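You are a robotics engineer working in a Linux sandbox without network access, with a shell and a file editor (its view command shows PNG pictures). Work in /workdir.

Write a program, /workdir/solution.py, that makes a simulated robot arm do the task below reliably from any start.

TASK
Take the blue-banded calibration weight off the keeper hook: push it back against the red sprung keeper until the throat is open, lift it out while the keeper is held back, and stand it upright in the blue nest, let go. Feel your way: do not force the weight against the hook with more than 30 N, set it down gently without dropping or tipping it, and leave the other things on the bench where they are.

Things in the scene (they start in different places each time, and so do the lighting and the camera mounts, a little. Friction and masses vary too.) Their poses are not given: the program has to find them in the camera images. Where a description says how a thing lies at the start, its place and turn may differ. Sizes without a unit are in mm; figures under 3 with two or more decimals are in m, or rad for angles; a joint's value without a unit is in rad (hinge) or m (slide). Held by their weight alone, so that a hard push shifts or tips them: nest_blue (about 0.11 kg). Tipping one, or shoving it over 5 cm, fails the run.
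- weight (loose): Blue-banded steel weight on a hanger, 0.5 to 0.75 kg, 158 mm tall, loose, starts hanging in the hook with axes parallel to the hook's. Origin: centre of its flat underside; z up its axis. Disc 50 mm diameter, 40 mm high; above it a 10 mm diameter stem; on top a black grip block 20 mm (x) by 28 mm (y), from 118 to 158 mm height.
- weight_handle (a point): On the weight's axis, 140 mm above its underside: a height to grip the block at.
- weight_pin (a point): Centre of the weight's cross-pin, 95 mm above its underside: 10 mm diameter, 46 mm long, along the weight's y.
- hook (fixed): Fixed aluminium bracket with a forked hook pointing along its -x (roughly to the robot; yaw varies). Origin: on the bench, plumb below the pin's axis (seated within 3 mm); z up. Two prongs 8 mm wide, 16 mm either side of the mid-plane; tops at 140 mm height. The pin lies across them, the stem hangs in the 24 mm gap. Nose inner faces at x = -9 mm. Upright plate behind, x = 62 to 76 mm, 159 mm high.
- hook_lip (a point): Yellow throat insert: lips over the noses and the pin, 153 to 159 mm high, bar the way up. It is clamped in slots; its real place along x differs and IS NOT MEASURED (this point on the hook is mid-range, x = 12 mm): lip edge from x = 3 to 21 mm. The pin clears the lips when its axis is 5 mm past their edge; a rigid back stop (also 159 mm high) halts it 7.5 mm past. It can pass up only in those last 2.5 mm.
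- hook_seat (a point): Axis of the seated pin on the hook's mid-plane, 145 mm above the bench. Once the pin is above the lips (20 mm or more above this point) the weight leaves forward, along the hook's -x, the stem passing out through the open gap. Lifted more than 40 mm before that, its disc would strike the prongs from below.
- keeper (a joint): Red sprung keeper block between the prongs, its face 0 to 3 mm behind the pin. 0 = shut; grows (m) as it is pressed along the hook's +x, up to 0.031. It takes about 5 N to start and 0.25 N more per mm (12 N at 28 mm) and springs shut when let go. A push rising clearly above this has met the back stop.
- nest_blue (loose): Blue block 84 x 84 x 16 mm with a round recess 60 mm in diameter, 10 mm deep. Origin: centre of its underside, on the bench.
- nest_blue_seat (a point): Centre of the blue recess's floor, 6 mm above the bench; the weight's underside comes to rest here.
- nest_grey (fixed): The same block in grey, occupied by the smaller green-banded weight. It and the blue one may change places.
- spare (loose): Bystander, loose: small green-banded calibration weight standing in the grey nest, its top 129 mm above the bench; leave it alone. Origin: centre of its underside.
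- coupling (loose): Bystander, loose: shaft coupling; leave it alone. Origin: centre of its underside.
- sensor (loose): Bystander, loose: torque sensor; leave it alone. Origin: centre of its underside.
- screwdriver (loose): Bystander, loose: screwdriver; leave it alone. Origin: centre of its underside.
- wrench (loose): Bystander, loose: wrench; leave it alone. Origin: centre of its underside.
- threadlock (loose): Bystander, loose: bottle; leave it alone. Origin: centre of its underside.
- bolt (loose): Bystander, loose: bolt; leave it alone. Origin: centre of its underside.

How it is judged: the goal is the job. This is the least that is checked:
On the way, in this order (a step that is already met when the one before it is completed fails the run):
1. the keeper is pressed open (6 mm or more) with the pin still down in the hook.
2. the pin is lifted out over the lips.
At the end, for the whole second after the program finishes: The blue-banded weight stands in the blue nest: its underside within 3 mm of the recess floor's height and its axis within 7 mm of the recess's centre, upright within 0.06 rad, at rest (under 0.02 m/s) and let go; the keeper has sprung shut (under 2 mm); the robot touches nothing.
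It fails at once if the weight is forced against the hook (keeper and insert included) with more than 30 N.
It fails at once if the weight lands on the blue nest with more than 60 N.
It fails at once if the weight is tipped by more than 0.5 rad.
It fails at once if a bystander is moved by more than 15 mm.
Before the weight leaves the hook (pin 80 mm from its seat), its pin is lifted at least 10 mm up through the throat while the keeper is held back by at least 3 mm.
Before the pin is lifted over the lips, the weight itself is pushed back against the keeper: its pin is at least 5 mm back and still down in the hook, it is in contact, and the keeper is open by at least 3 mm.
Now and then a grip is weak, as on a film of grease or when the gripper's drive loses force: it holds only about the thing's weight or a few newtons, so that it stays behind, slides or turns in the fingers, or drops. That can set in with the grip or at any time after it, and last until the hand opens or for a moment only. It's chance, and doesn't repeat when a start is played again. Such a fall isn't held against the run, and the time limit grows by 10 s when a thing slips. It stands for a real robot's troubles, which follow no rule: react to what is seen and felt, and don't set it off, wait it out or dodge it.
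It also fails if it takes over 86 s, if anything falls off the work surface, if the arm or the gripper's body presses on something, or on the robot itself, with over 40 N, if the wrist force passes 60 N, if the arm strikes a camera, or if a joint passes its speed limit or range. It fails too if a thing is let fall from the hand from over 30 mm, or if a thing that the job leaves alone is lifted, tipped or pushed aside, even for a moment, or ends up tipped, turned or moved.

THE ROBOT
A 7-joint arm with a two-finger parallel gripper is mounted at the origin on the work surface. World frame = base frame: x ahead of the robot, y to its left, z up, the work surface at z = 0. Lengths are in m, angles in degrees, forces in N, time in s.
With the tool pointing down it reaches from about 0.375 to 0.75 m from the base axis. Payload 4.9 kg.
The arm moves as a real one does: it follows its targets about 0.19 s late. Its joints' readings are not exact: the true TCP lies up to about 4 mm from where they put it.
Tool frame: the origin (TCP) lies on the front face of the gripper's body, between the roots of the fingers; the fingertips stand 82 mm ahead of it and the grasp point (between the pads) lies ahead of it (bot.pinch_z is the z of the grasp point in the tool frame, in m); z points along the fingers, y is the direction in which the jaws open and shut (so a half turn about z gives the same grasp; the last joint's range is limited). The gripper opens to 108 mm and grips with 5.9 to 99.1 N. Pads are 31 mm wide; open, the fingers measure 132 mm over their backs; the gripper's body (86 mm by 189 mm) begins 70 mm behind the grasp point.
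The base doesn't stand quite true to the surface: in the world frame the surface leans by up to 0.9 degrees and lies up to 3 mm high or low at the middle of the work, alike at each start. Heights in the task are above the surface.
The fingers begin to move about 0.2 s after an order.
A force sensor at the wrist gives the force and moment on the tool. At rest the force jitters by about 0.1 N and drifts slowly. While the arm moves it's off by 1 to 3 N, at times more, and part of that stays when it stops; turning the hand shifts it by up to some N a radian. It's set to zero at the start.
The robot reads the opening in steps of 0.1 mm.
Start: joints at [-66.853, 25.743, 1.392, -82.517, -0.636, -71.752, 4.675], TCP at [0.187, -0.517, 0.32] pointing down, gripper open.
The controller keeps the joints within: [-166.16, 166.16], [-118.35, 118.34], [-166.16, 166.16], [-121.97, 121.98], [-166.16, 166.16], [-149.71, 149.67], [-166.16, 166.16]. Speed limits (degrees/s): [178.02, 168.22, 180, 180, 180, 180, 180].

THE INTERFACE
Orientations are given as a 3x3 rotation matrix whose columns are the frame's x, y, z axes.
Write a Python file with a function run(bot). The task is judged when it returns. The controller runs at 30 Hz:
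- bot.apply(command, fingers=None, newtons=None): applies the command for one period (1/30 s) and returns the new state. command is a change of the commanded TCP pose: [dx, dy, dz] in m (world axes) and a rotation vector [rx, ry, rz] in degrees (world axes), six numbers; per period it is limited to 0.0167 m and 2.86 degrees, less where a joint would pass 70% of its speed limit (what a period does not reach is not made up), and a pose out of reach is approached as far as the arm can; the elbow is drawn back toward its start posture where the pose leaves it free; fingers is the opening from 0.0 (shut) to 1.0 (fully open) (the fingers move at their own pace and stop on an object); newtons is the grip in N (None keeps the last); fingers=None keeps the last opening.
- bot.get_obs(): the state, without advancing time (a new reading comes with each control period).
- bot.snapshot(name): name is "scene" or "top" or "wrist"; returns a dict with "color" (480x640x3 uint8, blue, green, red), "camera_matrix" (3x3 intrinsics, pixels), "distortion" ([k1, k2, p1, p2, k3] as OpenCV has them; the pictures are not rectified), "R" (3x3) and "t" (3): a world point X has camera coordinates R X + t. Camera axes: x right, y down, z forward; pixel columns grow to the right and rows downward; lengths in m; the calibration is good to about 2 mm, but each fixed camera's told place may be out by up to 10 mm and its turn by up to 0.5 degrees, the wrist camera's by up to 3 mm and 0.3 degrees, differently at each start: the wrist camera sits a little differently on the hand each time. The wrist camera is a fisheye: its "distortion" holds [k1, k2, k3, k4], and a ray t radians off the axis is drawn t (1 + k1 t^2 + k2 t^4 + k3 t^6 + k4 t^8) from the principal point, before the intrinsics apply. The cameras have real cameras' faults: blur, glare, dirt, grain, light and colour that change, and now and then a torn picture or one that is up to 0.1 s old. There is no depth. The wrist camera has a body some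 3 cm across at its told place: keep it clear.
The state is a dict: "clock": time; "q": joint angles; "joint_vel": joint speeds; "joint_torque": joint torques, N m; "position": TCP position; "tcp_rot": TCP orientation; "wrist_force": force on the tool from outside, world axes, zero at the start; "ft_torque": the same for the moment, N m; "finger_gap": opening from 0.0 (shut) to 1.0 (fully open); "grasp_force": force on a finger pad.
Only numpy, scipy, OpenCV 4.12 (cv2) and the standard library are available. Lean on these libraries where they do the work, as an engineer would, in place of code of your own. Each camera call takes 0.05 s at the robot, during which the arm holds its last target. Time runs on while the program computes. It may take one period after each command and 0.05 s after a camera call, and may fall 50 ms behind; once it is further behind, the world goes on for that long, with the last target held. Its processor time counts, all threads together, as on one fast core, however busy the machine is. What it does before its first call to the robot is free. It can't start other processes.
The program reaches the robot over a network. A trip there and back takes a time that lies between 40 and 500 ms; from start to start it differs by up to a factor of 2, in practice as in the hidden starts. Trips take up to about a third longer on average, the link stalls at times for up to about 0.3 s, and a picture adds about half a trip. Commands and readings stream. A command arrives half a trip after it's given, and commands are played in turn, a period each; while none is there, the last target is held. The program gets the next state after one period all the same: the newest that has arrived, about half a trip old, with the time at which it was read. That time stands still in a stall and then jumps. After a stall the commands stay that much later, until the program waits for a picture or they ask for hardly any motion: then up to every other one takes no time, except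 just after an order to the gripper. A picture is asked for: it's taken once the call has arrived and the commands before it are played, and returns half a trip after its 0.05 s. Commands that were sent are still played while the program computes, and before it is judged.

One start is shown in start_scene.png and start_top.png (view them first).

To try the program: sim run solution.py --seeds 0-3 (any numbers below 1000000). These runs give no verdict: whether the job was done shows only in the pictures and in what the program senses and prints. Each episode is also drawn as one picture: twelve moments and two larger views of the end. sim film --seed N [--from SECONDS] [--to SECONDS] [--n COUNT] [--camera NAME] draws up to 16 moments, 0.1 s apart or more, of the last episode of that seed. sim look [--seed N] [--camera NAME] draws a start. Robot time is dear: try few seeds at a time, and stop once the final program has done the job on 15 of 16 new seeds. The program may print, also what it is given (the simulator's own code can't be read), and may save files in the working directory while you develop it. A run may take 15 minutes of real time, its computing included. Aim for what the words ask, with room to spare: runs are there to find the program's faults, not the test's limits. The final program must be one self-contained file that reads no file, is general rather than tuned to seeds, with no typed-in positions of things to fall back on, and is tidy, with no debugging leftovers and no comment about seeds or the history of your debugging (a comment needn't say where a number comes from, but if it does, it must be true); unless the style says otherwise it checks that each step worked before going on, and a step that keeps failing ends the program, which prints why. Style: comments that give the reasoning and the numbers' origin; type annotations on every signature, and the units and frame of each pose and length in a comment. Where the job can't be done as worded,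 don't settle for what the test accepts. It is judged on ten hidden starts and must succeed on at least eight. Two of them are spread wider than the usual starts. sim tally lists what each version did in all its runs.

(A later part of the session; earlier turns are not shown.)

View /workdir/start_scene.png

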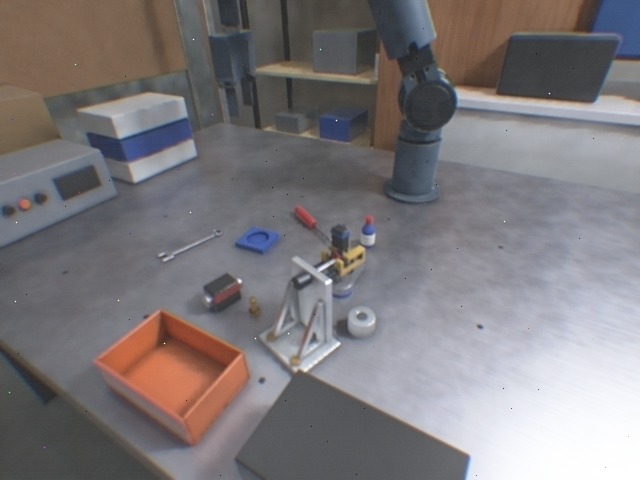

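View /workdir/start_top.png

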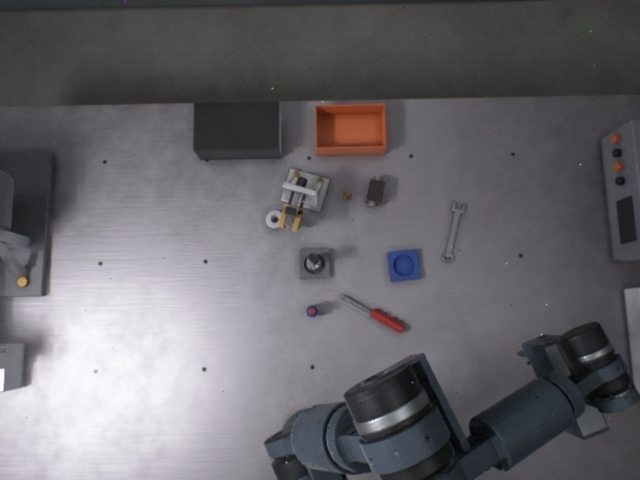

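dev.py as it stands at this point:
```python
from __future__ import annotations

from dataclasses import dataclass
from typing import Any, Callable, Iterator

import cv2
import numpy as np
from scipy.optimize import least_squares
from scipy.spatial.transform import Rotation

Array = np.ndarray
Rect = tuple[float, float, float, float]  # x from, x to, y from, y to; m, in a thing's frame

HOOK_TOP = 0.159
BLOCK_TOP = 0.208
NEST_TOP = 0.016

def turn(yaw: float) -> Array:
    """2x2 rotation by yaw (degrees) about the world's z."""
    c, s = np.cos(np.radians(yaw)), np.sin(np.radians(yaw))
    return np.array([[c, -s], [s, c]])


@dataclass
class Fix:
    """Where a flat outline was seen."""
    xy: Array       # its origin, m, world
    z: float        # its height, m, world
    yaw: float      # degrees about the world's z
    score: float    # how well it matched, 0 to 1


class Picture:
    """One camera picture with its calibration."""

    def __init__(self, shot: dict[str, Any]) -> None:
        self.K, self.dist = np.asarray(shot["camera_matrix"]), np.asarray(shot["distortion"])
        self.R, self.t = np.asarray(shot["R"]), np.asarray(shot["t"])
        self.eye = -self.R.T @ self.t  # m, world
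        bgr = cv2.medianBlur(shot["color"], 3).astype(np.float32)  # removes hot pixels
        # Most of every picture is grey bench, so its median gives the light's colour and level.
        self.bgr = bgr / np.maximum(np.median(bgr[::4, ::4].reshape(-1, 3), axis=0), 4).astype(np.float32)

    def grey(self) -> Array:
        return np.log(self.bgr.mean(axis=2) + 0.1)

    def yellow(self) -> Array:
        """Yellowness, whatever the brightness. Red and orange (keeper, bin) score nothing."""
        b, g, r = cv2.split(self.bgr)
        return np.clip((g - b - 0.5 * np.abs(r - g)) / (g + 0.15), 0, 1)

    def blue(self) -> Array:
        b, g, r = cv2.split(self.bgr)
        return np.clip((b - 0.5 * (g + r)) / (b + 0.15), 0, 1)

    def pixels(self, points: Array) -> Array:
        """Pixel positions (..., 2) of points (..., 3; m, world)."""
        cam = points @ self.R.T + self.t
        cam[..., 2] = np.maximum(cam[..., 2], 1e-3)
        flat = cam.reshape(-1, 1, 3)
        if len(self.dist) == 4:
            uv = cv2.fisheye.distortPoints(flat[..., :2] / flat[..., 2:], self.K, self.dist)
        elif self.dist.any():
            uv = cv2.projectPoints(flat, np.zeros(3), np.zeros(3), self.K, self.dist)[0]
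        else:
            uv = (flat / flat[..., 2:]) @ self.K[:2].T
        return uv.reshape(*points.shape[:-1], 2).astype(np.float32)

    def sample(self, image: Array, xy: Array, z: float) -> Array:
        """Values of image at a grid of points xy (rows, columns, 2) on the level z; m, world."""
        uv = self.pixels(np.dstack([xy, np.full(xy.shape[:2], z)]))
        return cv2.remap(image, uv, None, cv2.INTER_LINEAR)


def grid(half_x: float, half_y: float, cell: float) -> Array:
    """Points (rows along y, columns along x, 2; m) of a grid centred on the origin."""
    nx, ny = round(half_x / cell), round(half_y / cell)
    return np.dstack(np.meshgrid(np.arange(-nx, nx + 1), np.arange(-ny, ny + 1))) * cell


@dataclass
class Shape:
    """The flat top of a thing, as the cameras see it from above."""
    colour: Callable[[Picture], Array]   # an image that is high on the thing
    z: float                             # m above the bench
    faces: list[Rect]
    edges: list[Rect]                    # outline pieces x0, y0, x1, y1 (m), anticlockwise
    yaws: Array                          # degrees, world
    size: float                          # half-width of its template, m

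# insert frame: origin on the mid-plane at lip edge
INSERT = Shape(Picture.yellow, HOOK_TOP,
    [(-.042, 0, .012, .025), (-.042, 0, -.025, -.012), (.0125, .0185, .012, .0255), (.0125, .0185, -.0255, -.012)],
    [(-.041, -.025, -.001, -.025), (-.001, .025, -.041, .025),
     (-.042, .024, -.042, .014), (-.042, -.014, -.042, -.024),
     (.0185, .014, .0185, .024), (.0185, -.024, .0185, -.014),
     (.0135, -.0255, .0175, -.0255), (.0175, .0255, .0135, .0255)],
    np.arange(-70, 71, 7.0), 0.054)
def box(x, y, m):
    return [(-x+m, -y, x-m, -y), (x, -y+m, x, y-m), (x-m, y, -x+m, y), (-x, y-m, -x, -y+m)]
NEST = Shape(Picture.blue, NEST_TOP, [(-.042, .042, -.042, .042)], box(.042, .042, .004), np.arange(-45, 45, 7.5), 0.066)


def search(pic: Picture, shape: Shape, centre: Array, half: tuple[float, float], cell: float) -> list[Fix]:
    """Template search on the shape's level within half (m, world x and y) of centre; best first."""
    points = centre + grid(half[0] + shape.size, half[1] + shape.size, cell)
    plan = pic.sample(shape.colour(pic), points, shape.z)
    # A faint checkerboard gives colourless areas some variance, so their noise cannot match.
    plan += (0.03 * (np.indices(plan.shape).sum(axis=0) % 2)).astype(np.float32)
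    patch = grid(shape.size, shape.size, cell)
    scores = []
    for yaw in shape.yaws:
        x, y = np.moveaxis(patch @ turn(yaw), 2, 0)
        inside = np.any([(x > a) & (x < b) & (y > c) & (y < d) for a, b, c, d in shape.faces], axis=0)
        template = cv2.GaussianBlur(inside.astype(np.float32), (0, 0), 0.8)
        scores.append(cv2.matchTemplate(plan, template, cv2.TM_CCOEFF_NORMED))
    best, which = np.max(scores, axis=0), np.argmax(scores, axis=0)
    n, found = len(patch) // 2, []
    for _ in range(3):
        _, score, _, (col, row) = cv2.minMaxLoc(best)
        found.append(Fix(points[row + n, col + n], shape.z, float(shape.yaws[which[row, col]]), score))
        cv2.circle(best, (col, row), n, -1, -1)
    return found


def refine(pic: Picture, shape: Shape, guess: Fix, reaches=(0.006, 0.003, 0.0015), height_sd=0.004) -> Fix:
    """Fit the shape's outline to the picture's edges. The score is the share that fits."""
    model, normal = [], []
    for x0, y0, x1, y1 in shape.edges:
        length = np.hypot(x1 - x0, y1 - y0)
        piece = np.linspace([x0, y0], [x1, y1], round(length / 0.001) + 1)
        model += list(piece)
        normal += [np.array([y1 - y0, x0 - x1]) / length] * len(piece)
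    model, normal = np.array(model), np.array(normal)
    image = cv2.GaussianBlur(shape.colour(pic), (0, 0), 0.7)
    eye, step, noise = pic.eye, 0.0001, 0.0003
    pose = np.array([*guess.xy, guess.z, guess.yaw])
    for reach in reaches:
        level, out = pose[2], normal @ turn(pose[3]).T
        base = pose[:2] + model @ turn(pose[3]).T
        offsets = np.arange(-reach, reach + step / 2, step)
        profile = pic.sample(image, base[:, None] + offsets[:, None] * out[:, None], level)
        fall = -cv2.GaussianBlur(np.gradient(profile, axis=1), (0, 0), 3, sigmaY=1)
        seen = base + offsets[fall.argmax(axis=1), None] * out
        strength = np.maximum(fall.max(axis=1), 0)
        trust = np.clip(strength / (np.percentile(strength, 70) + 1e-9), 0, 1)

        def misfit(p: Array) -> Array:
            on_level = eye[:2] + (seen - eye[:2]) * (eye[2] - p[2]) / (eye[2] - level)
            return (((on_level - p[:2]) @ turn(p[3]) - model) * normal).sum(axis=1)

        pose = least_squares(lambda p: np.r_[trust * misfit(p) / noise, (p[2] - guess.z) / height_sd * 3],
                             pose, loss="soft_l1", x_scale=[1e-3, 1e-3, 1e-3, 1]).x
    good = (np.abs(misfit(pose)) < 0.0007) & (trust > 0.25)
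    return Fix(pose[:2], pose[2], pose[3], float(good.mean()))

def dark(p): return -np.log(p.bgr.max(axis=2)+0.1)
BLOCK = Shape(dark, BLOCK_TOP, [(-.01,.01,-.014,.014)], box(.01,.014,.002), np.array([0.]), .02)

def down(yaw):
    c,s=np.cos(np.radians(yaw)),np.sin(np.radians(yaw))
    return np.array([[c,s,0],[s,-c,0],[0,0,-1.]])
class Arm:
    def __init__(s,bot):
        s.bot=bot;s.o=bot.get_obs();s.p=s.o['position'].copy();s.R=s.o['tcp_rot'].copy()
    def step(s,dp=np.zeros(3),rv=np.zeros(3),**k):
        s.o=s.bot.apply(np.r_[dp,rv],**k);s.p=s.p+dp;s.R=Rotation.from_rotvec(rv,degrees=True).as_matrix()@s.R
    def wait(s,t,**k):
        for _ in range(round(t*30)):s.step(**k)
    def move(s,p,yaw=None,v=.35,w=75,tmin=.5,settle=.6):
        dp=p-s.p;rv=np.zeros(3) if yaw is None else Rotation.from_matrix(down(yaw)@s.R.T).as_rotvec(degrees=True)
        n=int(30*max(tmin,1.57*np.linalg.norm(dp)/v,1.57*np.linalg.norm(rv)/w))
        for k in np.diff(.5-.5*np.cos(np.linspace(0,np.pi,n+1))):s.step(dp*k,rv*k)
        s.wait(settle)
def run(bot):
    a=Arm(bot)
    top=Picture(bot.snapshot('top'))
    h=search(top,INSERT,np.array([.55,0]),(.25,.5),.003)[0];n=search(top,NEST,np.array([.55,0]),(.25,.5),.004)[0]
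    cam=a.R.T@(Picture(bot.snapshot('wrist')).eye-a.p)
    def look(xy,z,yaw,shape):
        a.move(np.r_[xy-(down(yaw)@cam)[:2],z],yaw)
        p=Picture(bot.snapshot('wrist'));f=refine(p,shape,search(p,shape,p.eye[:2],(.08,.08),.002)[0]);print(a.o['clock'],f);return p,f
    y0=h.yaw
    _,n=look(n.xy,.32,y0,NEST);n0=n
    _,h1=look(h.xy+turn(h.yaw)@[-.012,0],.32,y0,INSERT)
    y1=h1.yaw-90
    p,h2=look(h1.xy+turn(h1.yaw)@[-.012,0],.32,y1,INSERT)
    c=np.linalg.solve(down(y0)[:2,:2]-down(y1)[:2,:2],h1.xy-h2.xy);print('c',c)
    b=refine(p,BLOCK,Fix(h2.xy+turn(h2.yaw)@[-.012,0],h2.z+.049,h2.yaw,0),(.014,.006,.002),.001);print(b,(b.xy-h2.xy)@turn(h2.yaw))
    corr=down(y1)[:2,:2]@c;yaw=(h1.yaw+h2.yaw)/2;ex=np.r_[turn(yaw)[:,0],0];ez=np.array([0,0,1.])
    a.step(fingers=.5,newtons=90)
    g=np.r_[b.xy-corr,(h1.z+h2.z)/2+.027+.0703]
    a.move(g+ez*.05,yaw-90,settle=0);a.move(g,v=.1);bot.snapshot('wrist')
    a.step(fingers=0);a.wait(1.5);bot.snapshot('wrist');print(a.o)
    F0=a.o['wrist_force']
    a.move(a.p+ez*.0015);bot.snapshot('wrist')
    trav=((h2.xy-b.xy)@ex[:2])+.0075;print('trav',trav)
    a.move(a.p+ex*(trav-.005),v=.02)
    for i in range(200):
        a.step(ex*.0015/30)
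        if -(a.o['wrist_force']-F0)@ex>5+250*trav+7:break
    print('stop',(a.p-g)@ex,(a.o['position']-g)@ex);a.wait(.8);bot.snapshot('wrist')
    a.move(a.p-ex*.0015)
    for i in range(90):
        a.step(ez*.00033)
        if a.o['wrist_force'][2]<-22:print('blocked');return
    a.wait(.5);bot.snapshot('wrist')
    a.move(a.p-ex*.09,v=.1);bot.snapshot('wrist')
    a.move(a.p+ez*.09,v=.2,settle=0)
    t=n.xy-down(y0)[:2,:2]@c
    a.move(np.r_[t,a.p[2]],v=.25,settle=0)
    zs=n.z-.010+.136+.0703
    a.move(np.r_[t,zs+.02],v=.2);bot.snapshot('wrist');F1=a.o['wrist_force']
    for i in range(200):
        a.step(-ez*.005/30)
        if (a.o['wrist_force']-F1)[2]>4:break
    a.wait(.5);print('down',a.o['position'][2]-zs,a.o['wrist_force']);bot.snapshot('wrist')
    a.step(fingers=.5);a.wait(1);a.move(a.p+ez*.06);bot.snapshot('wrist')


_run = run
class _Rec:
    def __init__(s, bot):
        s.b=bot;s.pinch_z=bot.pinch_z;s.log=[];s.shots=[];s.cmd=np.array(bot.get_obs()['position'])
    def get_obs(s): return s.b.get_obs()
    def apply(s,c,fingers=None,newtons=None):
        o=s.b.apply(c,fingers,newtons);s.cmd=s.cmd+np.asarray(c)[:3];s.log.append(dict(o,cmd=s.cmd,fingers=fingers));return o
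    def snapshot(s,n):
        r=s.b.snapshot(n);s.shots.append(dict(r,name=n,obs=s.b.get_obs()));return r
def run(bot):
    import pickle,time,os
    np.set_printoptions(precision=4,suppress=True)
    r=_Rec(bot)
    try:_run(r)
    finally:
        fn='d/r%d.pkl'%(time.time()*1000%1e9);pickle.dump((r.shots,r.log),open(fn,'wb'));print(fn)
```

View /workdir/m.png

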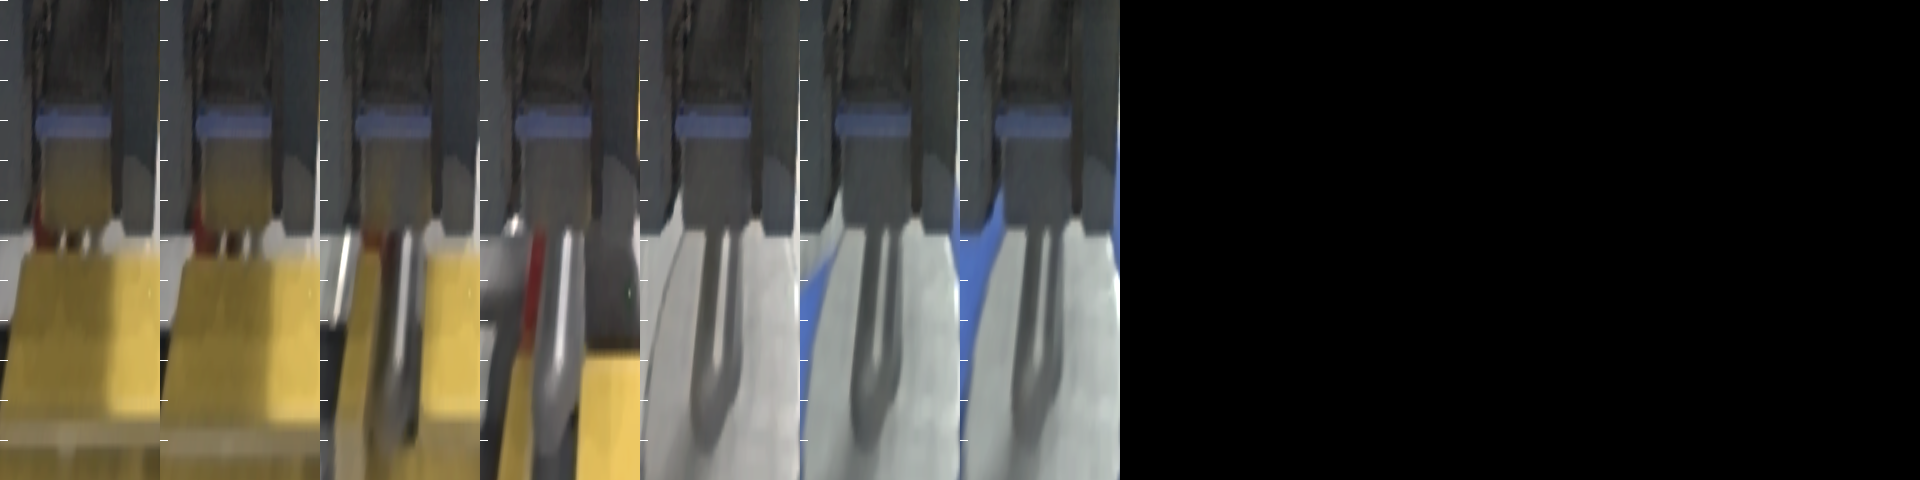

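```bash
cd /workdir; cat > solution.py <<'E'
"""Take the calibration weight off the keeper hook and stand it in the blue nest.

The top camera finds the hook and the nest roughly; the wrist camera, held plumb above them,
measures them. The jaws close along the hook's x, so that the pads, not friction, carry the
keeper's push. The back stop and the nest's floor are found by feel, and the blue band on the
grip block, which the wrist camera sees between the fingers, shows whether the weight has slid.

Units: m, degrees, N, s. Frames: world (the robot's base); tool (at the TCP, z along the fingers);
insert (the hook's axes, origin on the mid-plane at the edge of the lips).
"""
from __future__ import annotations

from dataclasses import dataclass, replace
from typing import Any, Callable

import cv2
import numpy as np
from scipy.optimize import least_squares
from scipy.spatial.transform import Rotation

Array = np.ndarray
Quad = tuple[float, float, float, float]

RATE = 30                           # control periods per second
UP = np.array([0.0, 0.0, 1.0])      # world

# From the task's description, m.
HOOK_TOP = 0.159                    # the insert's top above the bench
NEST_TOP = 0.016                    # the nest's top above the bench
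RECESS_DEPTH = 0.010
WEIGHT_HEIGHT = 0.158
HANG_HEIGHT = 0.050                 # underside of the hanging weight: seat 145 mm less pin 95 mm
STOP_PAST_LIP = 0.0075              # the pin's axis at the back stop, insert x
PIN_ON_LIPS = 0.019                 # how much higher the pin lies on top of the lips than in its seat

# Measured in wrist pictures, m.
LIP_LENGTH = 0.042
BAND_HEIGHT = 0.1545                # middle of the block's blue band above the weight's underside

GRIP_HEIGHT = 0.135                 # grasp point above the underside: the fingertips end 5 mm above
                                    # the block's lower edge and 14 mm above the lips
GRIP_FORCE = 90.0
OPEN = 0.5                          # 54 mm: 17 mm of room on each side of the block
LOOK_Z = 0.32                       # TCP, world: the fingertips pass 30 mm over the hanging weight
CARRY_Z = 0.175                     # the weight's underside, world: clears the hook, the tallest thing
LIFT = 0.032                        # the pin is over the lips from 20 mm; the disc strikes at 40 mm
SLID = 0.003                        # a band that moves more than this in the hand has slipped
REACH = (0.39, 0.73)                # radii, a little inside the arm's reach with the tool down
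TRIES = 3

# The arm yields about 4 N/mm sideways and 11 N/mm vertically, and a stop order takes about 0.5 s
# to act (both measured). These speeds (m/s) keep what is added in that time to 5, 11 and 17 N.
SIDE_STIFFNESS, UP_STIFFNESS = 4000.0, 11000.0  # N/m
PUSH_SPEED, LIFT_SPEED, LAND_SPEED = 0.0025, 0.002, 0.003


class Failure(Exception):
    """The job cannot go on."""


class Setback(Exception):
    """A step went wrong in a way that a fresh try may mend."""


def turn(yaw: float) -> Array:
    """2x2 rotation by yaw (degrees) about the world's z."""
    c, s = np.cos(np.radians(yaw)), np.sin(np.radians(yaw))
    return np.array([[c, -s], [s, c]])


def tool_down(yaw: float) -> Array:
    """Tool orientation (world) pointing down with its x at yaw (degrees)."""
    return Rotation.from_euler("xz", [180, yaw], degrees=True).as_matrix()


def azimuth(xy: Array) -> float:
    """Bearing (degrees) of a point (m, world) from the robot's base."""
    return float(np.degrees(np.arctan2(xy[1], xy[0])))


# ---------------------------------------------------------------------------------------- vision

class Picture:
    """One camera picture with its calibration."""

    def __init__(self, shot: dict[str, Any]) -> None:
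        self.K, self.dist = np.asarray(shot["camera_matrix"]), np.asarray(shot["distortion"])
        self.R, self.t = np.asarray(shot["R"]), np.asarray(shot["t"])
        self.eye = -self.R.T @ self.t  # m, world
        bgr = cv2.medianBlur(shot["color"], 3).astype(np.float32)  # removes hot pixels
        # The upper two thirds are mostly grey bench, which gives the light's colour and level.
        bench = np.median(bgr[:320:4, ::4].reshape(-1, 3), axis=0)
        self.bgr = bgr / np.maximum(bench, 4).astype(np.float32)

    def yellow(self) -> Array:
        """Yellowness, whatever the brightness. Red and orange (keeper, bin) score about nothing."""
        b, g, r = cv2.split(self.bgr)
        return np.clip((g - b - 0.5 * np.abs(r - g)) / (g + 0.15), 0, 1)

    def blue(self) -> Array:
        """Blueness, whatever the brightness."""
        b, g, r = cv2.split(self.bgr)
        return np.clip((b - 0.5 * (g + r)) / (b + 0.15), 0, 1)

    def dark(self) -> Array:
        """Darkness in the brightest channel, so that coloured things do not count as black."""
        return -0.5 * np.log(self.bgr.max(axis=2) + 0.1)

    def sample(self, image: Array, points: Array) -> Array:
        """Values of image at a grid of points (rows, columns, 3; m, world)."""
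        cam = (points @ self.R.T + self.t).reshape(-1, 1, 3)
        cam[..., 2] = np.maximum(cam[..., 2], 1e-3)
        if len(self.dist) == 4:
            uv = cv2.fisheye.distortPoints(cam[..., :2] / cam[..., 2:], self.K, self.dist)
        else:
            uv = cv2.projectPoints(cam, np.zeros(3), np.zeros(3), self.K, self.dist)[0]
        return cv2.remap(image, uv.reshape(*points.shape[:2], 2).astype(np.float32), None, cv2.INTER_LINEAR)

    def sample_level(self, image: Array, xy: Array, z: float) -> Array:
        """Values of image at a grid of points xy (rows, columns, 2) on the level z; m, world."""
        return self.sample(image, np.dstack([xy, np.full(xy.shape[:2], z)]))


@dataclass
class Fix:
    """Where the flat top of a thing was seen."""
    xy: Array       # its origin, m, world
    z: float        # its height, m, world
    yaw: float      # degrees, world
    score: float    # how well it matched, up to 1


@dataclass
class Shape:
    """The flat top of a thing; lengths in m, in its own frame."""
    name: str
    colour: Callable[[Picture], Array]  # an image that is high on the thing
    z: float                            # above the bench
    faces: list[Quad]                   # rectangles: x from, x to, y from, y to
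    edges: list[Quad]                   # pieces of the outline, anticlockwise: x0, y0, x1, y1
    yaws: Array                         # the turns it may have, degrees, world
    size: float                         # half the width of its template


def box(x: float, y: float, corner: float) -> list[Quad]:
    """Outline of a rectangle with half-sides x and y, leaving out its corners (m)."""
    u, v = x - corner, y - corner
    return [(-u, -y, u, -y), (x, -v, x, v), (u, y, -u, y), (-x, v, -x, -v)]


# Two lips and two back stops, measured in wrist pictures. Only the edges that face away from a
# camera above the middle are used: there no yellow side face shows beyond the top.
INSERT = Shape(
    "hook", Picture.yellow, HOOK_TOP,
    faces=[(-LIP_LENGTH, 0, 0.012, 0.025), (-LIP_LENGTH, 0, -0.025, -0.012),
           (0.0125, 0.0185, 0.012, 0.0255), (0.0125, 0.0185, -0.0255, -0.012)],
    edges=[(-0.041, -0.025, -0.001, -0.025), (-0.001, 0.025, -0.041, 0.025),
           (-LIP_LENGTH, 0.024, -LIP_LENGTH, 0.014), (-LIP_LENGTH, -0.014, -LIP_LENGTH, -0.024),
           (0.0185, 0.014, 0.0185, 0.024), (0.0185, -0.024, 0.0185, -0.014),
           (0.0135, -0.0255, 0.0175, -0.0255), (0.0175, 0.0255, 0.0135, 0.0255)],
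    yaws=np.arange(-70, 71, 7.0), size=0.054)
NEST = Shape("blue nest", Picture.blue, NEST_TOP, [(-0.042, 0.042, -0.042, 0.042)],
             box(0.042, 0.042, 0.004), np.arange(-45, 45, 7.5), 0.066)
BLOCK = Shape("grip block", Picture.dark, WEIGHT_HEIGHT, [(-0.010, 0.010, -0.014, 0.014)],
              box(0.010, 0.014, 0.002), np.arange(-90, 90, 10.0), 0.019)


def grid(half_x: float, half_y: float, cell: float) -> Array:
    """Points (rows along y, columns along x, 2; m) of a grid centred on the origin."""
    nx, ny = round(half_x / cell), round(half_y / cell)
    return np.dstack(np.meshgrid(np.arange(-nx, nx + 1), np.arange(-ny, ny + 1))) * cell


def search(pic: Picture, shape: Shape, centre: Array, half: tuple[float, float], cell: float) -> list[Fix]:
    """The three best template matches within half (x, y) of centre; m, world; cell is the step."""
    points = centre + grid(half[0] + shape.size, half[1] + shape.size, cell)
    plan = pic.sample_level(shape.colour(pic), points, shape.z)
    # A faint checkerboard gives colourless areas some variance, so that their noise cannot match.
    plan += (0.03 * (np.indices(plan.shape).sum(axis=0) % 2)).astype(np.float32)
    patch = grid(shape.size, shape.size, cell)
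    scores = []
    for yaw in shape.yaws:
        x, y = np.moveaxis(patch @ turn(yaw), 2, 0)
        inside = np.any([(x > a) & (x < b) & (y > c) & (y < d) for a, b, c, d in shape.faces], axis=0)
        template = cv2.GaussianBlur(inside.astype(np.float32), (0, 0), 0.8)
        scores.append(cv2.matchTemplate(plan, template, cv2.TM_CCOEFF_NORMED))
    best, which = np.max(scores, axis=0), np.argmax(scores, axis=0)
    n, found = len(patch) // 2, []
    for _ in range(3):
        _, score, _, (col, row) = cv2.minMaxLoc(best)
        found.append(Fix(points[row + n, col + n], shape.z, float(shape.yaws[which[row, col]]), score))
        cv2.circle(best, (col, row), n, -1, -1)
    return found


def refine(pic: Picture, shape: Shape, guess: Fix, reaches: tuple[float, ...] = (0.006, 0.003, 0.0015)) -> Fix:
    """Fit the outline to the edges within each of reaches (m) in turn; score: the share that fits.

    The outline's apparent size gives its height.
    """
    pieces = [np.linspace(e[:2], e[2:], round(np.hypot(e[2] - e[0], e[3] - e[1]) / 0.001) + 1) for e in shape.edges]
    model = np.vstack(pieces)
    normal = np.vstack([np.gradient(piece, axis=0) for piece in pieces]) @ turn(90)
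    normal /= np.linalg.norm(normal, axis=1, keepdims=True)
    image = cv2.GaussianBlur(shape.colour(pic), (0, 0), 0.7)
    eye, pose = pic.eye, np.array([*guess.xy, guess.z, guess.yaw])
    for reach in reaches:
        level, outward = pose[2], normal @ turn(pose[3]).T
        base = pose[:2] + model @ turn(pose[3]).T
        offsets = np.arange(-reach, reach, 0.0001)
        profile = pic.sample_level(image, base[:, None] + offsets[:, None] * outward[:, None], level)
        fall = -cv2.GaussianBlur(np.gradient(profile, axis=1), (0, 0), 3, sigmaY=1)
        seen = base + offsets[fall.argmax(axis=1), None] * outward
        strength = np.maximum(fall.max(axis=1), 0)
        trust = np.clip(strength / (np.percentile(strength, 70) + 1e-9), 0, 1)

        def misfit(p: Array) -> Array:
            """Distances (m) of the seen edges from the outline at p = x, y, z (m), yaw; world."""
            on_level = eye[:2] + (seen - eye[:2]) * (eye[2] - p[2]) / (eye[2] - level)
            return (((on_level - p[:2]) @ turn(p[3]) - model) * normal).sum(axis=1)

        # Scaled by the edges' noise (0.3 mm, half a pixel), with a mild pull to the expected height.
        pose = least_squares(lambda p: np.r_[trust * misfit(p) / 0.0003, (p[2] - guess.z) / 0.002],
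                             pose, loss="soft_l1", x_scale=[1e-3, 1e-3, 1e-3, 1]).x
    fits = (np.abs(misfit(pose)) < 0.0007) & (trust > 0.25)
    return Fix(pose[:2], float(pose[2]), float(pose[3]), float(fits.mean()))


# ---------------------------------------------------------------------------------------- motion

class Arm:
    """Motion and touch. The controller takes increments, so the commanded pose is kept here."""

    def __init__(self, bot: Any) -> None:
        self.bot = bot
        self.states = [bot.get_obs()]
        self.target = np.array(self.position)       # commanded TCP, m, world
        self.rot = np.array(self.state["tcp_rot"])  # commanded orientation, world
        self.bias = np.zeros(3)                     # the force sensor's reading at no load, N, world

    @property
    def state(self) -> dict[str, Any]:
        return self.states[-1]

    @property
    def position(self) -> Array:
        """Measured TCP, m, world."""
        return self.state["position"]

    @property
    def yaw(self) -> float:
        """Commanded direction of the tool's x, degrees, world."""
        return azimuth(self.rot[:, 0])

    @property
    def gap(self) -> float:
        """Between the pads, m."""
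        return 0.108 * self.state["finger_gap"]

    def force(self, periods: int = 3) -> Array:
        """Mean force on the tool over the last periods, N, world."""
        return np.mean([s["wrist_force"] for s in self.states[-periods:]], axis=0) - self.bias

    def tare(self) -> None:
        self.bias = self.bias + self.force(6)

    def step(self, target: Array, rot: Array | None = None, **grip: float) -> None:
        """Command the TCP to target (m, world) and rot (world) for one period."""
        rot = self.rot if rot is None else rot
        spin = Rotation.from_matrix(rot @ self.rot.T).as_rotvec(degrees=True)
        self.states.append(self.bot.apply(np.r_[target - self.target, spin], **grip))
        self.target, self.rot = target, rot

    def wait(self, seconds: float) -> None:
        for _ in range(round(seconds * RATE)):
            self.step(self.target)

    def settle(self) -> None:
        """Wait out the link's delay and the arm's lag, then until the readings stand still."""
        until = self.state["clock"] + 0.45
        for _ in range(2 * RATE):
            self.step(self.target)
            before = next((s for s in reversed(self.states) if s["clock"] <= self.state["clock"] - 0.12), None)
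            if self.state["clock"] >= until and np.linalg.norm(self.position - before["position"]) < 0.0002:
                return

    def fingers(self, opening: float) -> None:
        """Open to opening (0 to 1) or close on a thing, and wait until the fingers stop."""
        self.step(self.target, fingers=opening, newtons=GRIP_FORCE)
        until = self.state["clock"] + 0.8  # they begin after about 0.3 s and need 0.3 s more
        for _ in range(2 * RATE):
            self.step(self.target)
            if self.state["clock"] >= until and np.ptp([s["finger_gap"] for s in self.states[-6:]]) < 0.003:
                return

    @staticmethod
    def ramp(seconds: float) -> Array:
        """Progress (0 to 1) per period of a smooth move as long as a steady one of seconds at its top speed."""
        periods = round(RATE * max(0.4, np.pi / 2 * seconds))
        return 0.5 - 0.5 * np.cos(np.linspace(0, np.pi, periods + 1)[1:])

    def line(self, goal: Array, speed: float, stop: Callable[[], bool] = lambda: False) -> bool:
        """Go straight to goal (m, world) at up to speed (m/s). True if stop() ended the move."""
        start = self.target
        for s in self.ramp(np.linalg.norm(goal - start) / speed):
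            self.step(start + s * (goal - start))
            if stop():
                return True
        return False

    def creep(self, way: Array, speed: float, stop: Callable[[], bool]) -> bool:
        """Feel along way (m, world) at speed (m/s). True if stop() ended the move."""
        left = round(np.linalg.norm(way) / speed * RATE)
        stride = way / max(left, 1)
        while left and not stop():
            stalled = self.state["clock"] == self.states[-3]["clock"]  # never advance blind
            self.step(self.target if stalled else self.target + stride)
            left -= not stalled
        return stop()

    def swing(self, goal: Array, yaw: float, speed: float = 0.35, stop: Callable[[], bool] = lambda: False) -> bool:
        """Go to goal (m, world) and yaw on an arc about the base, which stays within reach.

        speed in m/s. True if stop() ended the move.
        """
        start = np.array([np.hypot(*self.target[:2]), azimuth(self.target), self.target[2], self.yaw])
        end = np.array([np.hypot(*goal[:2]), azimuth(goal), goal[2], yaw])
        # The hand's turn is counted from the arm's direction, so the last joint never winds up.
        start[3], end[3] = (p[1] + (p[3] - p[1] + 180) % 360 - 180 for p in (start, end))
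        wrist_turn = abs((end[3] - end[1]) - (start[3] - start[1]))
        seconds = max(np.linalg.norm(goal - self.target) / speed, abs(end[3] - start[3]) / 75, wrist_turn / 90)
        for s in self.ramp(seconds):
            radius, bearing, z, heading = start + s * (end - start)
            self.step(np.r_[radius * turn(bearing)[:, 0], z], tool_down(heading))
            if stop():
                return True
        return False

    def arrive(self) -> None:
        """Settle in free space and make up for any motion that the controller cut short."""
        goal, yaw = self.target, self.yaw
        for _ in range(TRIES):
            self.settle()
            twist = Rotation.from_matrix(self.state["tcp_rot"] @ self.rot.T).magnitude()
            if np.linalg.norm(self.position - goal) < 0.002 and twist < np.radians(0.7):
                return
            self.wait(0.5)
            self.target, self.rot = np.array(self.position), np.array(self.state["tcp_rot"])
            self.swing(goal, yaw, 0.1)
        raise Failure(f"the arm does not reach {np.round(goal, 3)}")


# ------------------------------------------------------------------------------------------- job

class Job:
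    """The steps of the task, and what they have found out so far."""

    def __init__(self, bot: Any) -> None:
        self.bot, self.arm = bot, Arm(bot)
        self.tcp_height = GRIP_HEIGHT + bot.pinch_z   # TCP above the held weight's underside, m
        pic, state = Picture(bot.snapshot("wrist")), self.arm.state
        self.mount = state["tcp_rot"].T @ (pic.eye - state["position"])  # wrist camera, m, tool
        self.mount_rot = pic.R @ state["tcp_rot"]                        # tool axes to camera axes
        self.mount_error = np.zeros(2)                # how far off the camera puts things, m, tool x and y
        self.band_at_grip = 0.0                       # m, tool z

    # Seeing

    def hover(self, xy: Array, yaw: float) -> None:
        """Hold the wrist camera plumb above xy (m, world), where a wrong height shifts nothing."""
        tcp = xy - (tool_down(yaw) @ self.mount)[:2]
        tcp *= np.clip(np.linalg.norm(tcp), *REACH) / np.linalg.norm(tcp)
        if self.arm.target[2] < LOOK_Z - 0.005:
            self.arm.line(np.r_[self.arm.target[:2], LOOK_Z], 0.2)
        self.arm.swing(np.r_[tcp, LOOK_Z], yaw)
        self.arm.arrive()

    def wrist_picture(self) -> Picture:
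        """A wrist picture, with the camera's pose corrected by the mount error."""
        shot = self.bot.snapshot("wrist")
        return Picture({**shot, "t": shot["t"] + shot["R"] @ self.arm.rot[:, :2] @ self.mount_error})

    def measure(self, find: Callable[[Picture], Fix]) -> Fix | None:
        """The mean of two pictures that agree, since a single one may be torn or old."""
        seen: list[Fix] = []
        for _ in range(5):
            new = find(self.wrist_picture())
            if new.score < 0.5:
                continue
            for old in seen:
                if np.linalg.norm(new.xy - old.xy) < 0.001 and abs(new.yaw - old.yaw) < 1.5:
                    return Fix((new.xy + old.xy) / 2, (new.z + old.z) / 2, (new.yaw + old.yaw) / 2, new.score)
            seen.append(new)
        return None

    def survey(self, shape: Shape) -> list[Fix]:
        """Rough places of shape in the fixed cameras, likeliest first."""
        found = []
        for camera, weight in (("top", 1.0), ("scene", 0.6)):  # the slanting view is the less sure
            pic = Picture(self.bot.snapshot(camera))
            # Searched: all of the bench that lies within reach ahead of the robot.
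            found += [replace(f, score=f.score * weight) for f in search(pic, shape, np.array([0.52, 0]), (0.28, 0.54), 0.003)]
            if found[0].score > 0.65:
                break
        return sorted(found, key=lambda f: -f.score)[:4]

    def inspect(self, shape: Shape, guesses: list[Fix], heading: Callable[[Fix], float]) -> Fix:
        """Measure shape from above, trying each guess; heading gives the tool's yaw for the look."""
        def find(pic: Picture) -> Fix:
            match = search(pic, shape, pic.eye[:2], (0.12, 0.12), 0.002)[0]
            return refine(pic, shape, match) if match.score > 0.55 else replace(match, score=0.0)

        for guess in guesses:
            for _ in range(TRIES):
                yaw = heading(guess)
                self.hover(guess.xy, yaw)
                fix = self.measure(find)
                if fix is None:
                    break
                if np.linalg.norm(fix.xy - guess.xy) < 0.03:
                    return fix
                guess = fix
        raise Failure(f"the wrist camera does not find the {shape.name}")

    def find_nest(self, guesses: list[Fix], yaw: float) -> Fix:
        """Measure the nest with the hand at two turns a right angle apart, the second being yaw.

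        The camera's mount error turns with the hand and the nest does not, which separates them.
        """
        first_yaw = min((yaw - 90, yaw + 90), key=lambda a: abs(a - azimuth(guesses[0].xy)))
        first = self.inspect(NEST, guesses, lambda _: first_yaw)
        second = self.inspect(NEST, [first], lambda _: yaw)
        axes = tool_down(yaw)[:2, :2]
        self.mount_error = np.linalg.solve(tool_down(first_yaw)[:2, :2] - axes, first.xy - second.xy)
        if np.linalg.norm(self.mount_error) > 0.010:
            raise Failure("two looks at the nest disagree by more than the camera's mount explains")
        return replace(second, xy=second.xy - axes @ self.mount_error, z=(first.z + second.z) / 2)

    def find_hanging_block(self, hook: Fix) -> Fix:
        """The top of the grip block, which hangs 0 to 26 mm in front of the lips' edge."""
        z = hook.z - HOOK_TOP + HANG_HEIGHT + WEIGHT_HEIGHT
        shape = replace(BLOCK, z=z, yaws=np.array([hook.yaw]))
        middle = hook.xy + turn(hook.yaw) @ [-0.012, 0]

        def find(pic: Picture) -> Fix:
            return refine(pic, shape, search(pic, shape, middle, (0.018, 0.018), 0.001)[0], (0.003, 0.0015))

        block = self.measure(find)
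        if block is None:
            raise Setback("the grip block is not seen in the hook")
        return replace(block, z=z)

    def band(self) -> float | None:
        """Where the block's blue band is seen between the fingers (m, tool z); None if it is not."""
        # A strip along the side of the block that faces the camera, in the tool frame.
        y, z = np.meshgrid(np.arange(-0.005, 0.005, 0.0005), np.arange(0.020, 0.090, 0.00025))
        strip = np.dstack([np.full(y.shape, 0.014), y, z])
        eye = self.mount - np.r_[self.mount_error, 0]
        seen: list[float] = []
        for _ in range(4):
            pic = Picture({**self.bot.snapshot("wrist"), "R": self.mount_rot, "t": -self.mount_rot @ eye})
            profile = np.median(pic.sample(pic.blue(), strip), axis=1)
            mean = np.convolve(profile, np.ones(20) / 20, "same")  # over the band's 5 mm
            contrast = mean[24:-24] - np.maximum(mean[:-48], mean[48:])
            if contrast.max() < 0.04:
                continue
            new = float(z[24 + contrast.argmax(), 0])
            # An unchanged band needs no second picture; anything else might be a torn one.
            if any(abs(new - old) < SLID / 2 for old in [self.band_at_grip, *seen]):
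                return new
            seen.append(new)
        return seen[-1] if seen else None

    def slide(self) -> float | None:
        """How far the weight has slid down since the grip (m); None if it has left the hand."""
        band = self.band() if self.arm.gap > 0.015 else None
        return None if band is None else band - self.band_at_grip

    def check_grip(self) -> None:
        slide = self.slide()
        print("DBG slide", self.arm.state["clock"], slide, self.arm.force(), self.arm.gap, self.arm.state["grasp_force"])
        if slide is None or abs(slide) > SLID or abs(self.arm.gap - 0.020) > 0.0015:
            raise Setback("the weight has slipped in the fingers")

    # Handling

    def grip(self, block: Fix, yaw: float) -> None:
        """Close on the block's 20 mm width with the tool at yaw."""
        arm = self.arm
        goal = np.r_[block.xy, block.z - WEIGHT_HEIGHT + self.tcp_height]
        arm.step(arm.target, fingers=OPEN)
        arm.swing(goal + 0.055 * UP, yaw, 0.2)  # the fingertips 20 mm above the block
        arm.tare()
        if arm.line(goal, 0.08, lambda: arm.force()[2] > 8):
            raise Setback("the fingers met something on the way down")
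        arm.arrive()
        arm.tare()
        arm.fingers(0.0)
        self.band_at_grip = 0.0
        band = self.band()
        print("DBG grip", arm.state["clock"], band, self.tcp_height - BAND_HEIGHT, arm.force(), arm.gap, arm.state["grasp_force"])
        if band is None or abs(arm.gap - 0.020) > 0.0015:
            raise Setback("the fingers have not closed on the grip block")
        self.band_at_grip = band

    def push_to_stop(self, seat: Array, inward: Array, travel: float) -> None:
        """Press the keeper open until the pin meets the back stop, then ease off a little.

        seat: TCP at the grip (m, world); inward: the hook's x (world); travel: to the stop as seen (m).
        """
        arm = self.arm

        def depth() -> float:
            return float((arm.position - seat) @ inward)

        def excess() -> float:
            """The push (N) beyond the keeper's 5 N and 0.25 N/mm."""
            return float(-arm.force() @ inward - 5 - 250 * depth())

        # The pin has 3 mm of play under the lips: run it along the middle of that.
        arm.line(arm.target + 0.0015 * UP, 0.01)
        # The arm yields 2 to 3 mm to the keeper, so this ends at least 4 mm short of the stop.
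        if arm.line(arm.target + (travel - 0.002) * inward, 0.012, lambda: excess() > 7):
            raise Setback("the weight jams on its way back")
        arm.settle()
        free = min(excess(), 3.0)  # this keeper's own departure from the nominal, with friction
        if not arm.creep(0.013 * inward, PUSH_SPEED, lambda: excess() > free + 3):
            raise Setback("no back stop was felt")
        arm.settle()
        print("DBG stop", arm.state["clock"], travel, depth(), free, excess(), arm.force())
        if abs(depth() - travel) > 0.005:
            raise Setback("the push ended elsewhere than the back stop was seen")
        # Take the excess off the stop and leave 0.5 mm of room, well inside the 2.5 mm window.
        arm.line(arm.target - (max(excess() - free, 0) / SIDE_STIFFNESS + 0.0005) * inward, 0.01)

    def lift_through_throat(self, seat: Array, inward: Array) -> None:
        """Raise the pin over the lips. seat: TCP at the grip (m, world); inward: the hook's x."""
        arm = self.arm
        # The heaviest weight (7.4 N) and friction on the keeper; more than that is a lip.
        limit = 8 + 0.6 * abs(arm.force() @ inward)

        def blocked() -> bool:
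            return -arm.force()[2] > limit

        # A pin still under the lips meets them after 3 mm, so the first 5 mm are felt.
        arm.creep(0.010 * UP, LIFT_SPEED, lambda: blocked() or arm.position[2] - seat[2] > 0.005)
        if blocked() or arm.line(np.r_[arm.target[:2], seat[2] + LIFT], 0.025, blocked):
            raise Setback("the pin does not pass the lips")
        arm.settle()
        self.check_grip()

    def put_back(self, seat: Array) -> None:
        """Lower the pin onto the prongs, let the keeper shut behind it and let go.

        seat: TCP at the grip, m, world.
        """
        arm = self.arm
        arm.settle()
        slide = self.slide()
        if slide is not None:
            drop = arm.target[2] - seat[2] - max(slide, 0) - 0.001
            if drop > 0 and arm.creep(-drop * UP, 2 * LAND_SPEED, lambda: arm.force()[2] > 6):
                arm.settle()
            arm.line(np.r_[seat[:2], arm.target[2]], 0.015, lambda: np.linalg.norm(arm.force()) > 20)
            arm.settle()
        arm.fingers(OPEN)

    def unhook(self, guesses: list[Fix], side: float) -> None:
        """Take the weight out of the hook. side: the tool's yaw less the hook's, degrees."""
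        arm = self.arm
        for _ in range(TRIES):
            hook = self.inspect(INSERT, guesses, lambda f: f.yaw + side)
            guesses, seat = [hook], None
            inward = np.r_[turn(hook.yaw)[:, 0], 0]
            try:
                block = self.find_hanging_block(hook)
                print("DBG hook", arm.state["clock"], hook, block, (block.xy - hook.xy) @ turn(hook.yaw))
                self.grip(block, hook.yaw + side)
                seat = np.array(arm.position)
                self.push_to_stop(seat, inward, (hook.xy - block.xy) @ inward[:2] + STOP_PAST_LIP)
                self.check_grip()
                self.lift_through_throat(seat, inward)
            except Setback as why:
                print(f"{why}: letting go to try again")
                if seat is None:
                    arm.fingers(OPEN)
                else:
                    self.put_back(seat)
                continue
            # Out through the gap until the disc (25 mm radius) has 8 mm of room to rise past the lips.
            way = STOP_PAST_LIP + LIP_LENGTH + 0.025 + 0.008
            arm.line(arm.target - way * inward, 0.08, lambda: arm.force() @ inward > 8)
            return
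        raise Failure("the weight does not come off the hook")

    def carry(self, nest: Fix) -> None:
        arm = self.arm
        z = CARRY_Z + self.tcp_height
        arm.line(np.r_[arm.target[:2], z], 0.2)
        arm.swing(np.r_[nest.xy, z], arm.yaw, 0.3)
        floor = nest.z - RECESS_DEPTH + self.tcp_height
        arm.line(np.r_[nest.xy, floor + 0.045], 0.2)
        print("DBG carry", arm.state["clock"], self.slide(), arm.force())
        arm.line(np.r_[nest.xy, floor + 0.016], 0.1)
        arm.settle()
        load = arm.force(6)[2]
        arm.creep(-0.03 * UP, LAND_SPEED, lambda: arm.force()[2] > load + 2.5)
        arm.settle()
        print("DBG land", arm.state["clock"], arm.position[2] - floor, arm.force(), load, self.slide())
        arm.line(arm.target + max(arm.force()[2], 0) / UP_STIFFNESS * UP, 0.01)
        arm.settle()
        print("DBG eased", arm.force())
        arm.fingers(OPEN)
        arm.line(arm.target + 0.06 * UP, 0.12)
        self.hover(nest.xy, arm.yaw)
        shape = replace(BLOCK, z=nest.z - RECESS_DEPTH + WEIGHT_HEIGHT)
        b = self.measure(lambda pic: refine(pic, shape, search(pic, shape, nest.xy, (0.04, 0.04), 0.001)[0], (0.003, 0.0015)))
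        print("DBG end", b, b and (b.xy - nest.xy) @ arm.rot[:2, :2])

    def do(self) -> None:
        hooks, nests = self.survey(INSERT), self.survey(NEST)
        # Of the two ways to close along the hook's x, take the one that turns the last joint less.
        ahead = (azimuth(hooks[0].xy) + azimuth(nests[0].xy)) / 2
        side = min((-90.0, 90.0), key=lambda s: abs(hooks[0].yaw + s - ahead))
        nest = self.find_nest(nests, hooks[0].yaw + side)
        print("DBG nest", self.arm.state["clock"], nest, self.mount_error, side)
        self.unhook(hooks, side)
        self.carry(nest)


def run(bot: Any) -> None:
    try:
        Job(bot).do()
    except Failure as why:
        print(f"Stopped: {why}")
E
cat solution.py rec.py > dev.py; sim run dev.py --seeds 10-13
```

```text
seed 10: ran (50.44 s, 0.17 s of it while the program computed)
  peaks (forces smoothed over 0.04 s; joint_speed as a share of its limit): {'wrist_N': 15.73, 'joint_speed': 0.44}
  printed:
    DBG nest 7.2167 Fix(xy=array([ 0.4886, -0.186 ]), z=0.017363692939161176, yaw=2.657425385500913, score=0.9545454545454546) [-0.0028 -0.0027] 90.0
    DBG hook 10.4167 Fix(xy=array([0.5755, 0.1098]), z=0.15835645848812258, yaw=-16.177854147209867, score=0.875) Fix(xy=array([0.564 , 0.1115]), z=0.20735645848812256, yaw=-16.179799838300273, score=1.0) [-0.0115 -0.0016]
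    DBG grip 15.3 0.05850000000000004 0.05080000000000001 [-0.1504  0.0922 -0.2365] 0.019808035714285716 89.93517279624939
    DBG stop 22.5667 0.01897253095600015 0.020724475464489644 -0.26414266371328576 5.325924532317 [-14.7434   4.8363  -2.691 ]
    DBG slide 22.9667 0.0002500000000000002 [-14.7124   4.5221  -2.6028] 0.01969151785714286 90.03621697425842
    DBG slide 28.7417 0.0005000000000000004 [-8.774   2.6118 -7.5148] 0.019808035714285716 90.04448533058167
    DBG carry 33.9833 0.0007500000000000007 [-0.1735  0.2475 -4.9427]
    DBG land 43.375 -0.0036469014558908885 [-2.3     0.6399 13.0746] -5.427386904676782 0.0005000000000000004
    DBG eased [-1.0555  0.6263 13.0047]
    DBG end Fix(xy=array([ 0.489 , -0.1866]), z=0.14591342270489932, yaw=-15.820983304002347, score=1.0) [-0.0005  0.0005]
    d/r213534870.pkl
seed 11: ran (50.32 s, 0.16 s of it while the program computed)
  peaks (forces smoothed over 0.04 s; joint_speed as a share of its limit): {'wrist_N': 17.55, 'joint_speed': 0.41}
  printed:
    DBG nest 6.325 Fix(xy=array([ 0.5525, -0.3226]), z=0.01224079676494913, yaw=5.5531218818074155, score=0.8733766233766234) [-0.0038  0.0021] 90.0
    DBG hook 9.9417 Fix(xy=array([0.4904, 0.1574]), z=0.155978736345426, yaw=-21.60743201731179, score=0.75) Fix(xy=array([0.4704, 0.1669]), z=0.20497873634542602, yaw=-21.9716493741236, score=1.0) [-0.0222  0.0015]
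    DBG grip 14.1 0.055000000000000035 0.05080000000000001 [ 0.1339 -0.3672  0.25  ] 0.019808035714285716 89.98695373535156
    DBG stop 22.925 0.02965591267934952 0.03194643998426196 -0.9374551259407342 4.213033862722952 [-15.5425   7.4659  -2.7725]
    DBG slide 23.3083 0.0 [-15.5852   7.4773  -2.6376] 0.01969151785714286 90.05273580551147
    DBG slide 28.8167 -0.0002500000000000002 [-10.9702   4.2532  -8.1128] 0.019808035714285716 90.08573055267334
    DBG carry 35.175 0.0002500000000000002 [ 0.1348  0.156  -4.6582]
    DBG land 44.2917 -0.0030175479889847368 [-1.1917  1.2419  9.6573] -5.989327074674627 0.0
    DBG eased [-1.0509  1.2041 11.6318]
    DBG end Fix(xy=array([ 0.553 , -0.3235]), z=0.14568154145250356, yaw=-21.587563050124697, score=1.0) [-0.0006  0.0007]
    d/r213534755.pkl
seed 12: ran (51.68 s, 0.24 s of it while the program computed)
  peaks (forces smoothed over 0.04 s; joint_speed as a share of its limit): {'wrist_N': 17.22, 'joint_speed': 0.42}
  printed:
    DBG nest 7.4667 Fix(xy=array([ 0.6021, -0.2148]), z=0.017087942229342123, yaw=-13.658792462268806, score=0.974025974025974) [-0.0004 -0.0007] 90.0
    DBG hook 10.7167 Fix(xy=array([0.4958, 0.1551]), z=0.1598315180280649, yaw=-14.974647612636502, score=0.7720588235294118) Fix(xy=array([0.4752, 0.1588]), z=0.20883151802806488, yaw=-14.833268325798308, score=1.0) [-0.0209 -0.0018]
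    DBG grip 15.1333 0.056500000000000036 0.05080000000000001 [ 0.0986 -0.1149 -0.1696] 0.019808035714285716 89.96532082557678
    DBG stop 23.725 0.028383926920240485 0.029958760966808756 -0.5119037163460254 4.936306927974812 [-16.5689   5.4945  -1.3724]
    DBG slide 24.1167 0.0002500000000000002 [-16.5765   5.4846  -1.287 ] 0.01969151785714286 90.08175730705261
    DBG slide 29.875 0.0005000000000000004 [-11.0756   2.973   -8.2854] 0.019808035714285716 90.11288523674011
    DBG carry 35.7833 0.0007500000000000007 [-1.1448 -0.9086 -5.1825]
    DBG land 45.3083 -0.0032645575857996045 [-2.242   1.1167 12.1972] -5.317446950655914 0.0002500000000000002
    DBG eased [-1.8462  1.236  15.5053]
    DBG end Fix(xy=array([ 0.6026, -0.2155]), z=0.14961190558883042, yaw=-14.964805156305237, score=1.0) [-0.0005  0.0007]
    d/r213535862.pkl
seed 13: ran (85.28 s, 0.19 s of it while the program computed)
  peaks (forces smoothed over 0.04 s; joint_speed as a share of its limit): {'wrist_N': 18.89, 'joint_speed': 0.41}
  printed:
    DBG nest 6.0417 Fix(xy=array([ 0.5161, -0.3406]), z=0.01622798057416719, yaw=-14.343320479914976, score=0.9837662337662337) [-0.0005  0.002 ] 90.0
    DBG hook 10.0333 Fix(xy=array([0.6255, 0.2098]), z=0.15697980470834166, yaw=-11.242778923111963, score=0.8161764705882353) Fix(xy=array([0.6044, 0.2158]), z=0.20597980470834165, yaw=-11.014925590676267, score=1.0) [-0.0218  0.0018]
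    DBG grip 14.8833 0.053500000000000034 0.05080000000000001 [ 0.2308 -0.2985 -0.2189] 0.019808035714285716 64.76599216461182
    DBG stop 24.4083 0.029347084167615077 0.03194653630590403 0.4500033304237423 5.452632557757231 [-18.1617   3.2114   4.7093]
    DBG slide 24.8167 0.0010000000000000009 [-17.9777   3.2822   4.6099] 0.019924553571428572 54.54564929008484
    DBG slide 30.8917 0.0030000000000000027 [-11.2065   1.9129  -8.5262] 0.01969151785714286 90.07668614387512
    the weight has slipped in the fingers: letting go to try again
    DBG hook 43.3833 Fix(xy=array([0.6255, 0.2099]), z=0.1566271449086491, yaw=-11.019686240805946, score=0.8014705882352942) Fix(xy=array([0.6038, 0.2165]), z=0.20562714490864908, yaw=-11.343010171050945, score=1.0) [-0.0226  0.0023]
    DBG grip 47.2833 0.05325000000000003 0.05080000000000001 [ 0.1591 -0.0988  0.5777] 0.019808035714285716 89.99529004096985
    DBG stop 56.0417 0.030070434108862284 0.032212462153783414 -0.9871190726977446 3.9625774032582566 [-16.8569   2.4569  -2.9897]
    DBG slide 56.45 0.0 [-16.6287   2.5807  -3.0679] 0.01969151785714286 90.05788207054138
    DBG slide 62.1333 0.0005000000000000004 [-11.3918   2.2786  -8.0654] 0.019808035714285716 90.09914517402649
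    DBG carry 68.625 0.0005000000000000004 [-0.1073 -0.7111 -6.4849]
    DBG land 78.7417 -0.006325606945862677 [-1.2516  1.6721  9.2363] -6.160951654749582 0.0002500000000000002
    DBG eased [-0.9875  1.5023  9.6068]
    DBG end Fix(xy=array([ 0.517, -0.341]), z=0.1481488873985534, yaw=-11.24210112366393, score=1.0) [-0.0002  0.0009]
    d/r213564221.pkl
seed 10 drawn, picture: /workdir/pics/film_7_10.png
seed 11 drawn, picture: /workdir/pics/film_7_11.png
seed 12 drawn, picture: /workdir/pics/film_7_12.png
seed 13 drawn, picture: /workdir/pics/film_7_13.png
4 run
```

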